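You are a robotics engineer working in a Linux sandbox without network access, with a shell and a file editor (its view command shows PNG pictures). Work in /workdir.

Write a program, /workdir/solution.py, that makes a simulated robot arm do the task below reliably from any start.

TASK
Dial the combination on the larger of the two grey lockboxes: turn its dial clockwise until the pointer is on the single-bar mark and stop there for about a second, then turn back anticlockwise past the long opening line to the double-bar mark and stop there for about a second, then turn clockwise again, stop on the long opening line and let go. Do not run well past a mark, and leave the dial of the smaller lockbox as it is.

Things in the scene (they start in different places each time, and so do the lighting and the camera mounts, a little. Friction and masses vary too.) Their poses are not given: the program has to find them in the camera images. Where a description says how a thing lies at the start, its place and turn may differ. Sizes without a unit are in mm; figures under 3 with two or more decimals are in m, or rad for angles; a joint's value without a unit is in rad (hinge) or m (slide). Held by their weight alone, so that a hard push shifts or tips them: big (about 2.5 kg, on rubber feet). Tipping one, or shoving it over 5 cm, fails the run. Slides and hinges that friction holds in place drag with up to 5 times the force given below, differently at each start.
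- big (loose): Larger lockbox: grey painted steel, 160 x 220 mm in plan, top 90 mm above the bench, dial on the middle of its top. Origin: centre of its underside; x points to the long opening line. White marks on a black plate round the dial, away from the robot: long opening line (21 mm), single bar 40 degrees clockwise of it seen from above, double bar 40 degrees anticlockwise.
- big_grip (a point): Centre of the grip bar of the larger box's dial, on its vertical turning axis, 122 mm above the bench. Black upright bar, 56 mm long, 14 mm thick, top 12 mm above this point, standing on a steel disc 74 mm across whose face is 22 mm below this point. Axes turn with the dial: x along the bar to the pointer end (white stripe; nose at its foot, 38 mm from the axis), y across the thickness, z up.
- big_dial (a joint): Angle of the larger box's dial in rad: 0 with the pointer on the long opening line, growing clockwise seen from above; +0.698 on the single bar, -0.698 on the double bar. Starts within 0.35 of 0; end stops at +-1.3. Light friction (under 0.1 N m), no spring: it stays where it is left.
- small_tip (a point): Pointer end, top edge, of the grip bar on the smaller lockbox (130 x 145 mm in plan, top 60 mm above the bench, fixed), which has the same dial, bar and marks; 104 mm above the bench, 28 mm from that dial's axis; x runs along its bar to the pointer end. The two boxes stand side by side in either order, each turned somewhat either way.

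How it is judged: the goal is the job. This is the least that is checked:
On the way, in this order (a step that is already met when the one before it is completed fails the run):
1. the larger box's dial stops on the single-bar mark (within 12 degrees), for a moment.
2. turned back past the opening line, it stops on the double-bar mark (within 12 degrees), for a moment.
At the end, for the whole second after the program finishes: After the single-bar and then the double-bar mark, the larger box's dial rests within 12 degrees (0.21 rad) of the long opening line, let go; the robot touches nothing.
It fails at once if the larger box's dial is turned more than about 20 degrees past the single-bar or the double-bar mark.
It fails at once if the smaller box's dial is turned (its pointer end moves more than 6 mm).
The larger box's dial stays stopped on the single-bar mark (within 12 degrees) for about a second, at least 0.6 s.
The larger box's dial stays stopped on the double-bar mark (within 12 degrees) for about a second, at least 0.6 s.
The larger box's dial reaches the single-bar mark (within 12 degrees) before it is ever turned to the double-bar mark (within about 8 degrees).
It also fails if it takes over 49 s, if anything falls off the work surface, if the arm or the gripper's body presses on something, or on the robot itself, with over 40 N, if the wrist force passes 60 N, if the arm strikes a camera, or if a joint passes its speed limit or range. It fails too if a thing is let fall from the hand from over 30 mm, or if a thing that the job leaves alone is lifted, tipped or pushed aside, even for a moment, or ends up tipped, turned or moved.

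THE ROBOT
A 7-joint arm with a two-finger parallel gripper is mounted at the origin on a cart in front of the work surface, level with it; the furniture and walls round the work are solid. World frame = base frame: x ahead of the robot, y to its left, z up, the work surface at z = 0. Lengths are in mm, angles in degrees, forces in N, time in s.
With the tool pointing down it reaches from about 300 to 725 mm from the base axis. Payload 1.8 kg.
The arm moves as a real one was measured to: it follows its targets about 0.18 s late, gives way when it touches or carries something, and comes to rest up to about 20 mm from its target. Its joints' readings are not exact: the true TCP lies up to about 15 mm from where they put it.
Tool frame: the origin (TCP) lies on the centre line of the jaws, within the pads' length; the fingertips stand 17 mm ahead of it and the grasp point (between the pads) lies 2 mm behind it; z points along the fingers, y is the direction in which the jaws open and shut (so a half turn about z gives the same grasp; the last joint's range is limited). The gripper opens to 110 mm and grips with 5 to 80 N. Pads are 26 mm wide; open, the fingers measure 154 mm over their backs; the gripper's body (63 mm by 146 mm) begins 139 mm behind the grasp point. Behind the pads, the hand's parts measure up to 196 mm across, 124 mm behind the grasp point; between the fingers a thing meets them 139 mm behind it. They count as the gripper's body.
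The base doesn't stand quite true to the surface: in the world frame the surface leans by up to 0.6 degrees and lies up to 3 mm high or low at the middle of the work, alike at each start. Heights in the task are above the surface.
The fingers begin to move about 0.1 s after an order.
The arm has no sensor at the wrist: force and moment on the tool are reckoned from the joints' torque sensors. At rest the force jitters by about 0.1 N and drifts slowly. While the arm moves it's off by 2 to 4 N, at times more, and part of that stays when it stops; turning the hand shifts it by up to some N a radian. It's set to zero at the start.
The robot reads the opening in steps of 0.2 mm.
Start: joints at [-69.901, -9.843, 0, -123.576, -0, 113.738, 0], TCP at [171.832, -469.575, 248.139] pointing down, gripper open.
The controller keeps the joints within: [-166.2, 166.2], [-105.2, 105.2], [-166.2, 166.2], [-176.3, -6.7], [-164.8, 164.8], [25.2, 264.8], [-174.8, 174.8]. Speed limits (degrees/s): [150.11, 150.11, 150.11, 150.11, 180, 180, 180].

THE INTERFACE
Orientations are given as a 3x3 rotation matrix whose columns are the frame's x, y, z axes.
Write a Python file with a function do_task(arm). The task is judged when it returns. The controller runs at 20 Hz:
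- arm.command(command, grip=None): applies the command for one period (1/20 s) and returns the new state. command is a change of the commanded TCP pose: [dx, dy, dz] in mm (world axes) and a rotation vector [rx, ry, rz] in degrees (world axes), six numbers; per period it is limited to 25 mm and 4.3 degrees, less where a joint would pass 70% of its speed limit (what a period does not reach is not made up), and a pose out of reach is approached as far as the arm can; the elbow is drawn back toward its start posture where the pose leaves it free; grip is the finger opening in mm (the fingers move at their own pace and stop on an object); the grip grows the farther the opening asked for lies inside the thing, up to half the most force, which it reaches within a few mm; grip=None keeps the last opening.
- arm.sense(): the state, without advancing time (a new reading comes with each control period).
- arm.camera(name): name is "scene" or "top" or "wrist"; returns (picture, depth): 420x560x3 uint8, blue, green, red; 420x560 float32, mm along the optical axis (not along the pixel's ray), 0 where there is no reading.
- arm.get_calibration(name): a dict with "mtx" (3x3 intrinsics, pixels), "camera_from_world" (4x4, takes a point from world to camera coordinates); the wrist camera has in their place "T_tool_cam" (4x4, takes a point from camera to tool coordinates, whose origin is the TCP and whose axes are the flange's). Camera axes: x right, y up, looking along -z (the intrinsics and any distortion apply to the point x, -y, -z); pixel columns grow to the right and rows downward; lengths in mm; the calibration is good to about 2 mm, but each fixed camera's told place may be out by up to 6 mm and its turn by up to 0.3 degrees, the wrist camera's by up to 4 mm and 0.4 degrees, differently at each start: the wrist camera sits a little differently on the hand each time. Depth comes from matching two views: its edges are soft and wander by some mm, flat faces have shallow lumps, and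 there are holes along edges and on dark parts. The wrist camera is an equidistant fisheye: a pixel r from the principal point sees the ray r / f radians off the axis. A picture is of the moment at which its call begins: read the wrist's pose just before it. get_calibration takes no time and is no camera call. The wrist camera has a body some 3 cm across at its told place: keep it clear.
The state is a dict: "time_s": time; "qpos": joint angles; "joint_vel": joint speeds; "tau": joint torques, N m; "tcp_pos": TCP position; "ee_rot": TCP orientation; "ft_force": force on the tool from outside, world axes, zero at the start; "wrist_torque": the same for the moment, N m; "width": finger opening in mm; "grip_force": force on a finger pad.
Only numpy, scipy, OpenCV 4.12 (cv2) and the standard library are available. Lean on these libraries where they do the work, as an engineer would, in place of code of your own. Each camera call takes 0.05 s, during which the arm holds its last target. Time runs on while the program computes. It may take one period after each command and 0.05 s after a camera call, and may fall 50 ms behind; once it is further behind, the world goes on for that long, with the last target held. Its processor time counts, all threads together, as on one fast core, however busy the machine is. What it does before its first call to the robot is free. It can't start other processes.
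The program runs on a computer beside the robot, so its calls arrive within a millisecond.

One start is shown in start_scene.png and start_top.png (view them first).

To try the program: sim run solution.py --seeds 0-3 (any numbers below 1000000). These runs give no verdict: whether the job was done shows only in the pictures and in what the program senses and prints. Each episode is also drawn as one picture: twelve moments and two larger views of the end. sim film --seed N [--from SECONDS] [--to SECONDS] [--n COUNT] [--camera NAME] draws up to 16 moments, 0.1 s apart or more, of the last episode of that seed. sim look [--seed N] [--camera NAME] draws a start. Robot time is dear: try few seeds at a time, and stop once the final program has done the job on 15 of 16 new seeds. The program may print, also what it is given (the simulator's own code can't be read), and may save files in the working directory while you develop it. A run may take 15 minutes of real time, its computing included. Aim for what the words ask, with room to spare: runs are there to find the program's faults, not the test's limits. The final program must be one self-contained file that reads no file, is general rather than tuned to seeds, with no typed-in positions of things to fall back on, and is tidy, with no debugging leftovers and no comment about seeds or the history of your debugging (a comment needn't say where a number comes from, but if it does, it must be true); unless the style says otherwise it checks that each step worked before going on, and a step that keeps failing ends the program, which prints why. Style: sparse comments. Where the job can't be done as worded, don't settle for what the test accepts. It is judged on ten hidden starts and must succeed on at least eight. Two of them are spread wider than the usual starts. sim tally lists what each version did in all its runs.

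View /workdir/start_scene.png

View /workdir/start_top.png

```bash
cd /workdir; ls -la; sim --help; nproc; python3 -c "import cv2,scipy;print(cv2.__version__)"
```

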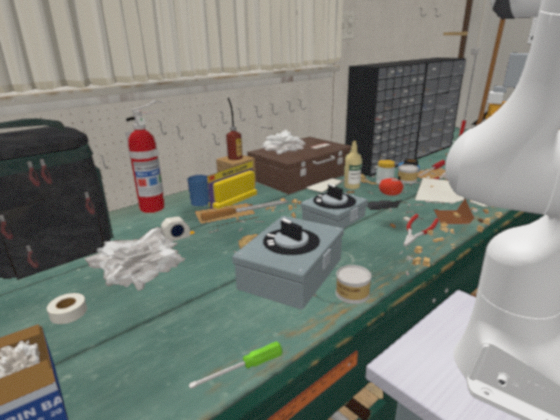

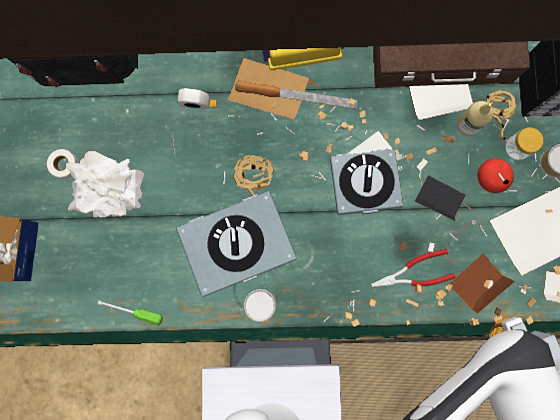

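```text
total 760
drwxr-xr-x  3 agent agent   4096 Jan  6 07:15 .
drwxr-xr-x 23 root  root    4096 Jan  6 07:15 ..
drwxr-xr-x  2 agent agent   4096 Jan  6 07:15 pics
-rw-r--r--  1 agent agent 372463 Jan  1  1970 start_scene.png
-rw-r--r--  1 agent agent 389752 Jan  1  1970 start_top.png
usage: sim [-h] {run,look,film,tally} ...

positional arguments:
  {run,look,film,tally}

options:
  -h, --help            show this help message and exit
4
4.12.0
```

```bash
cd /workdir; sim run --help; sim look --help; sim film --help; sim tally; ls pics
```

```bash
cd /workdir; cat > probe.py <<'E'
import numpy as np, pickle, cv2,time
def do_task(arm):
    s=arm.sense(); print(s)
    d={'s':s}
    for n in ('top','scene','wrist'):
        d[n]=arm.camera(n); d[n+'_cal']=arm.get_calibration(n); print(n,d[n+'_cal'])
    pickle.dump(d,open('probe_%d.pkl'%(time.time()*1000),'wb'))
E
sim run probe.py --seeds 0-3; ls
```

```text
usage: sim run [-h] [--seeds SEEDS] [--film] program

positional arguments:
  program

options:
  -h, --help     show this help message and exit
  --seeds SEEDS
  --film
usage: sim look [-h] [--seed SEED] [--camera CAMERA]

options:
  -h, --help       show this help message and exit
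  --seed SEED
  --camera CAMERA
usage: sim film [-h] [--seed SEED] [--from START] [--to STOP] [--n N]
                [--camera CAMERA]

options:
  -h, --help       show this help message and exit
  --seed SEED
  --from START
  --to STOP
  --n N
  --camera CAMERA
no runs yet
```

```text
seed 0: ran (1.45 s)
  peaks (forces smoothed over 0.04 s; joint_speed as a share of its limit): {'wrist_N': 0.06, 'joint_speed': 0.0}
  printed:
    {'time_s': 0.0, 'qpos': array([-6.99016262e+01, -9.49520950e+00,  1.49132308e-03, -1.23541523e+02,
            9.27206229e-05,  1.13755504e+02,  1.46540421e-03]), 'joint_vel': array([-0.05769314, -0.03361824, -0.0608792 , -0.01841661,  0.02020083,
            0.14507178, -0.00577764]), 'tau': array([-1.12764368e-01, -2.80321787e+01, -2.70188633e-01,  2.55879998e+01,
            7.60481044e-01,  2.77234638e+00, -1.77726039e-02]), 'tcp_pos': array([ 171.77701827, -469.40654091,  245.40782158]), 'ee_rot': array([[ 3.43628071e-01, -9.39104199e-01, -1.74689551e-03],
           [-9.39092108e-01, -3.43632511e-01,  4.76547220e-03],
           [-5.07556504e-03,  2.94576821e-06, -9.99987119e-01]]), 'ft_force': array([0., 0., 0.]), 'wrist_torque': array([-0.00143797, -0.00093013, -0.00216293]), 'grip_force': 0.0, 'width': 110.58000000000001}
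    top {'mtx': array([[597.26022249,   0.        , 282.66233488],
           [  0.        , 597.26022249, 201.83328986],
           [  0.        ,   0.        ,   1.        ]]), 'camera_from_world': array([[ 2.71228046e-03, -9.99103366e-01, -4.22505239e-02,
            -2.47773373e+00],
           [ 9.90259132e-01, -3.19827737e-03,  1.39199935e-01,
            -5.56907438e+02],
           [-1.39210252e-01, -4.22165164e-02,  9.89362558e-01,
            -1.33413998e+03],
           [ 0.00000000e+00,  0.00000000e+00,  0.00000000e+00,
             1.00000000e+00]])}
    scene {'mtx': array([[396.74228312,   0.        , 279.14160734],
           [  0.        , 396.74228312, 210.70314759],
           [  0.        ,   0.        ,   1.        ]]), 'camera_from_world': array([[-7.04166513e-01, -7.09466061e-01, -2.84153003e-02,
             3.39163457e+02],
           [ 2.78299536e-01, -3.12595761e-01,  9.08203313e-01,
            -2.38916705e+02],
           [-6.53221930e-01,  6.31618396e-01,  4.17563543e-01,
            -6.67109717e+02],
           [ 0.00000000e+00,  0.00000000e+00,  0.00000000e+00,
             1.00000000e+00]])}
    wrist {'mtx': array([[382.86410425,   0.        , 285.51948997],
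           [  0.        , 382.86410425, 212.87506339],
           [  0.        ,   0.        ,   1.        ]]), 'T_tool_cam': array([[ 5.48364658e-04,  9.72582856e-01,  2.32555986e-01,
             7.67506055e+01],
           [ 9.99999836e-01, -4.94654164e-04, -2.89274034e-04,
            -3.57996408e+00],
           [-1.66308180e-04,  2.32556107e-01, -9.72582968e-01,
            -2.03912703e+02],
           [ 0.00000000e+00,  0.00000000e+00,  0.00000000e+00,
             1.00000000e+00]])}
seed 1: ran (1.45 s)
  peaks (forces smoothed over 0.04 s; joint_speed as a share of its limit): {'wrist_N': 0.06, 'joint_speed': 0.0}
  printed:
    {'time_s': 0.0, 'qpos': array([-6.99006835e+01, -9.49434551e+00,  1.76559542e-04, -1.23542462e+02,
            3.59038929e-04,  1.13757998e+02, -3.98031127e-04]), 'joint_vel': array([-0.04879586, -0.01102232,  0.05520317,  0.0342193 ,  0.02783832,
            0.09888792,  0.01165376]), 'tau': array([-1.09275467e-01, -2.80062180e+01, -2.57708360e-01,  2.56189032e+01,
            7.83606539e-01,  2.78231712e+00, -1.81790792e-02]), 'tcp_pos': array([ 171.77778225, -469.41302848,  245.39633303]), 'ee_rot': array([[ 3.43651092e-01, -9.39095797e-01, -1.73517012e-03],
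           [-9.39083749e-01, -3.43655472e-01,  4.75691620e-03],
           [-5.06350072e-03, -5.24938345e-06, -9.99987180e-01]]), 'ft_force': array([0., 0., 0.]), 'wrist_torque': array([ 0.0021344 , -0.00488341,  0.00144481]), 'grip_force': 0.0, 'width': 110.58000000000001}
    top {'mtx': array([[597.26022249,   0.        , 282.66233488],
           [  0.        , 597.26022249, 201.83328986],
           [  0.        ,   0.        ,   1.        ]]), 'camera_from_world': array([[-1.91515719e-02, -9.99024901e-01, -3.97801989e-02,
            -8.78175945e+00],
           [ 9.93216566e-01, -2.35741956e-02,  1.13864439e-01,
            -5.23348904e+02],
           [-1.14691196e-01, -3.73296696e-02,  9.92699565e-01,
            -1.34342361e+03],
           [ 0.00000000e+00,  0.00000000e+00,  0.00000000e+00,
             1.00000000e+00]])}
    scene {'mtx': array([[396.74228312,   0.        , 279.14160734],
           [  0.        , 396.74228312, 210.70314759],
           [  0.        ,   0.        ,   1.        ]]), 'camera_from_world': array([[-6.75211843e-01, -7.37574158e-01, -8.56326646e-03,
             3.73913058e+02],
           [ 3.04639047e-01, -2.89416966e-01,  9.07432020e-01,
            -2.50806382e+02],
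           [-6.71776762e-01,  6.10100141e-01,  4.20111651e-01,
            -6.59690683e+02],
           [ 0.00000000e+00,  0.00000000e+00,  0.00000000e+00,
             1.00000000e+00]])}
    wrist {'mtx': array([[382.86410425,   0.        , 285.51948997],
           [  0.        , 382.86410425, 212.87506339],
           [  0.        ,   0.        ,   1.        ]]), 'T_tool_cam': array([[ 5.48364658e-04,  9.72582856e-01,  2.32555986e-01,
             7.67507636e+01],
           [ 9.99999836e-01, -4.94654164e-04, -2.89274034e-04,
            -3.58150756e+00],
           [-1.66308180e-04,  2.32556107e-01, -9.72582968e-01,
            -2.03912714e+02],
           [ 0.00000000e+00,  0.00000000e+00,  0.00000000e+00,
             1.00000000e+00]])}
seed 2: ran (1.45 s)
  peaks (forces smoothed over 0.04 s; joint_speed as a share of its limit): {'wrist_N': 0.06, 'joint_speed': 0.0}
  printed:
    {'time_s': 0.0, 'qpos': array([-6.98994145e+01, -9.49431324e+00,  7.82905064e-04, -1.23541611e+02,
           -6.66662069e-04,  1.13758754e+02,  2.30262449e-04]), 'joint_vel': array([ 0.0410789 ,  0.0132536 ,  0.02597311, -0.06277363,  0.02032735,
            0.06784262, -0.007154  ]), 'tau': array([ -0.11323271, -28.03004701,  -0.29650873,  25.58771666,
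             0.76759327,   2.7741083 ,  -0.04585324]), 'tcp_pos': array([ 171.79202737, -469.41895244,  245.40417692]), 'ee_rot': array([[ 3.43678206e-01, -9.39085860e-01, -1.74290623e-03],
           [-9.39073974e-01, -3.43682625e-01,  4.72482135e-03],
           [-5.03601951e-03,  1.28997569e-05, -9.99987319e-01]]), 'ft_force': array([0., 0., 0.]), 'wrist_torque': array([ 0.00053754,  0.00280439, -0.00152738]), 'grip_force': 0.0, 'width': 110.58000000000001}
    top {'mtx': array([[597.26022249,   0.        , 282.66233488],
           [  0.        , 597.26022249, 201.83328986],
           [  0.        ,   0.        ,   1.        ]]), 'camera_from_world': array([[-2.90184449e-02, -9.98314720e-01, -5.02558493e-02,
             2.94026017e+00],
           [ 9.90380911e-01, -3.55199408e-02,  1.33731016e-01,
            -5.41285056e+02],
           [-1.35290727e-01, -4.58917677e-02,  9.89742575e-01,
            -1.36312089e+03],
           [ 0.00000000e+00,  0.00000000e+00,  0.00000000e+00,
             1.00000000e+00]])}
    scene {'mtx': array([[396.74228312,   0.        , 279.14160734],
           [  0.        , 396.74228312, 210.70314759],
           [  0.        ,   0.        ,   1.        ]]), 'camera_from_world': array([[-6.84213936e-01, -7.29278550e-01, -2.02161833e-03,
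             3.36645976e+02],
           [ 3.08834761e-01, -2.92259814e-01,  9.05099603e-01,
            -2.51718677e+02],
           [-6.60660563e-01,  6.18657416e-01,  4.25194805e-01,
            -6.70871189e+02],
           [ 0.00000000e+00,  0.00000000e+00,  0.00000000e+00,
             1.00000000e+00]])}
    wrist {'mtx': array([[382.86410425,   0.        , 285.51948997],
           [  0.        , 382.86410425, 212.87506339],
           [  0.        ,   0.        ,   1.        ]]), 'T_tool_cam': array([[ 5.48364658e-04,  9.72582856e-01,  2.32555986e-01,
             7.67499386e+01],
           [ 9.99999836e-01, -4.94654164e-04, -2.89274034e-04,
            -3.58244632e+00],
           [-1.66308180e-04,  2.32556107e-01, -9.72582968e-01,
            -2.03913115e+02],
           [ 0.00000000e+00,  0.00000000e+00,  0.00000000e+00,
             1.00000000e+00]])}
seed 3: ran (1.45 s)
  peaks (forces smoothed over 0.04 s; joint_speed as a share of its limit): {'wrist_N': 0.06, 'joint_speed': 0.0}
  printed:
    {'time_s': 0.0, 'qpos': array([-6.99003289e+01, -9.49448287e+00, -1.58718688e-04, -1.23541718e+02,
            1.62789478e-03,  1.13757501e+02,  5.27541714e-04]), 'joint_vel': array([ 0.00931929,  0.02526185, -0.02249658, -0.04860728, -0.00915025,
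            0.01568343, -0.0150885 ]), 'tau': array([-8.68757954e-02, -2.80189609e+01, -2.82954919e-01,  2.55640079e+01,
            7.66918333e-01,  2.78917656e+00, -1.27609625e-02]), 'tcp_pos': array([ 171.78455101, -469.41341667,  245.40288888]), 'ee_rot': array([[ 3.43627951e-01, -9.39104306e-01, -1.71292798e-03],
           [-9.39092253e-01, -3.43632219e-01,  4.75791915e-03],
           [-5.05679961e-03, -2.63566168e-05, -9.99987214e-01]]), 'ft_force': array([0., 0., 0.]), 'wrist_torque': array([-0.00142054, -0.0019748 , -0.00301982]), 'grip_force': 0.0, 'width': 110.58000000000001}
    top {'mtx': array([[597.26022249,   0.        , 282.66233488],
           [  0.        , 597.26022249, 201.83328986],
           [  0.        ,   0.        ,   1.        ]]), 'camera_from_world': array([[-1.23816489e-02, -9.98763534e-01, -4.81466394e-02,
            -6.41414625e+00],
           [ 9.92461394e-01, -1.81464462e-02,  1.21206801e-01,
            -5.37386822e+02],
           [-1.21930624e-01, -4.62829408e-02,  9.91458931e-01,
            -1.36344938e+03],
           [ 0.00000000e+00,  0.00000000e+00,  0.00000000e+00,
             1.00000000e+00]])}
    scene {'mtx': array([[396.74228312,   0.        , 279.14160734],
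           [  0.        , 396.74228312, 210.70314759],
           [  0.        ,   0.        ,   1.        ]]), 'camera_from_world': array([[-6.70757941e-01, -7.41451450e-01,  1.82628582e-02,
             3.50159910e+02],
           [ 3.20965768e-01, -2.67988733e-01,  9.08384838e-01,
            -2.69869242e+02],
           [-6.68629015e-01,  6.15168096e-01,  4.17736105e-01,
            -6.68667778e+02],
           [ 0.00000000e+00,  0.00000000e+00,  0.00000000e+00,
             1.00000000e+00]])}
    wrist {'mtx': array([[382.86410425,   0.        , 285.51948997],
           [  0.        , 382.86410425, 212.87506339],
           [  0.        ,   0.        ,   1.        ]]), 'T_tool_cam': array([[ 5.48364658e-04,  9.72582856e-01,  2.32555986e-01,
             7.67507884e+01],
           [ 9.99999836e-01, -4.94654164e-04, -2.89274034e-04,
            -3.58061736e+00],
           [-1.66308180e-04,  2.32556107e-01, -9.72582968e-01,
            -2.03912658e+02],
           [ 0.00000000e+00,  0.00000000e+00,  0.00000000e+00,
             1.00000000e+00]])}
4 run
pics
probe.py
probe_1799219748273.pkl
probe_1799219748833.pkl
probe_1799219749001.pkl
probe_1799219749195.pkl
start_scene.png
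start_top.png
```

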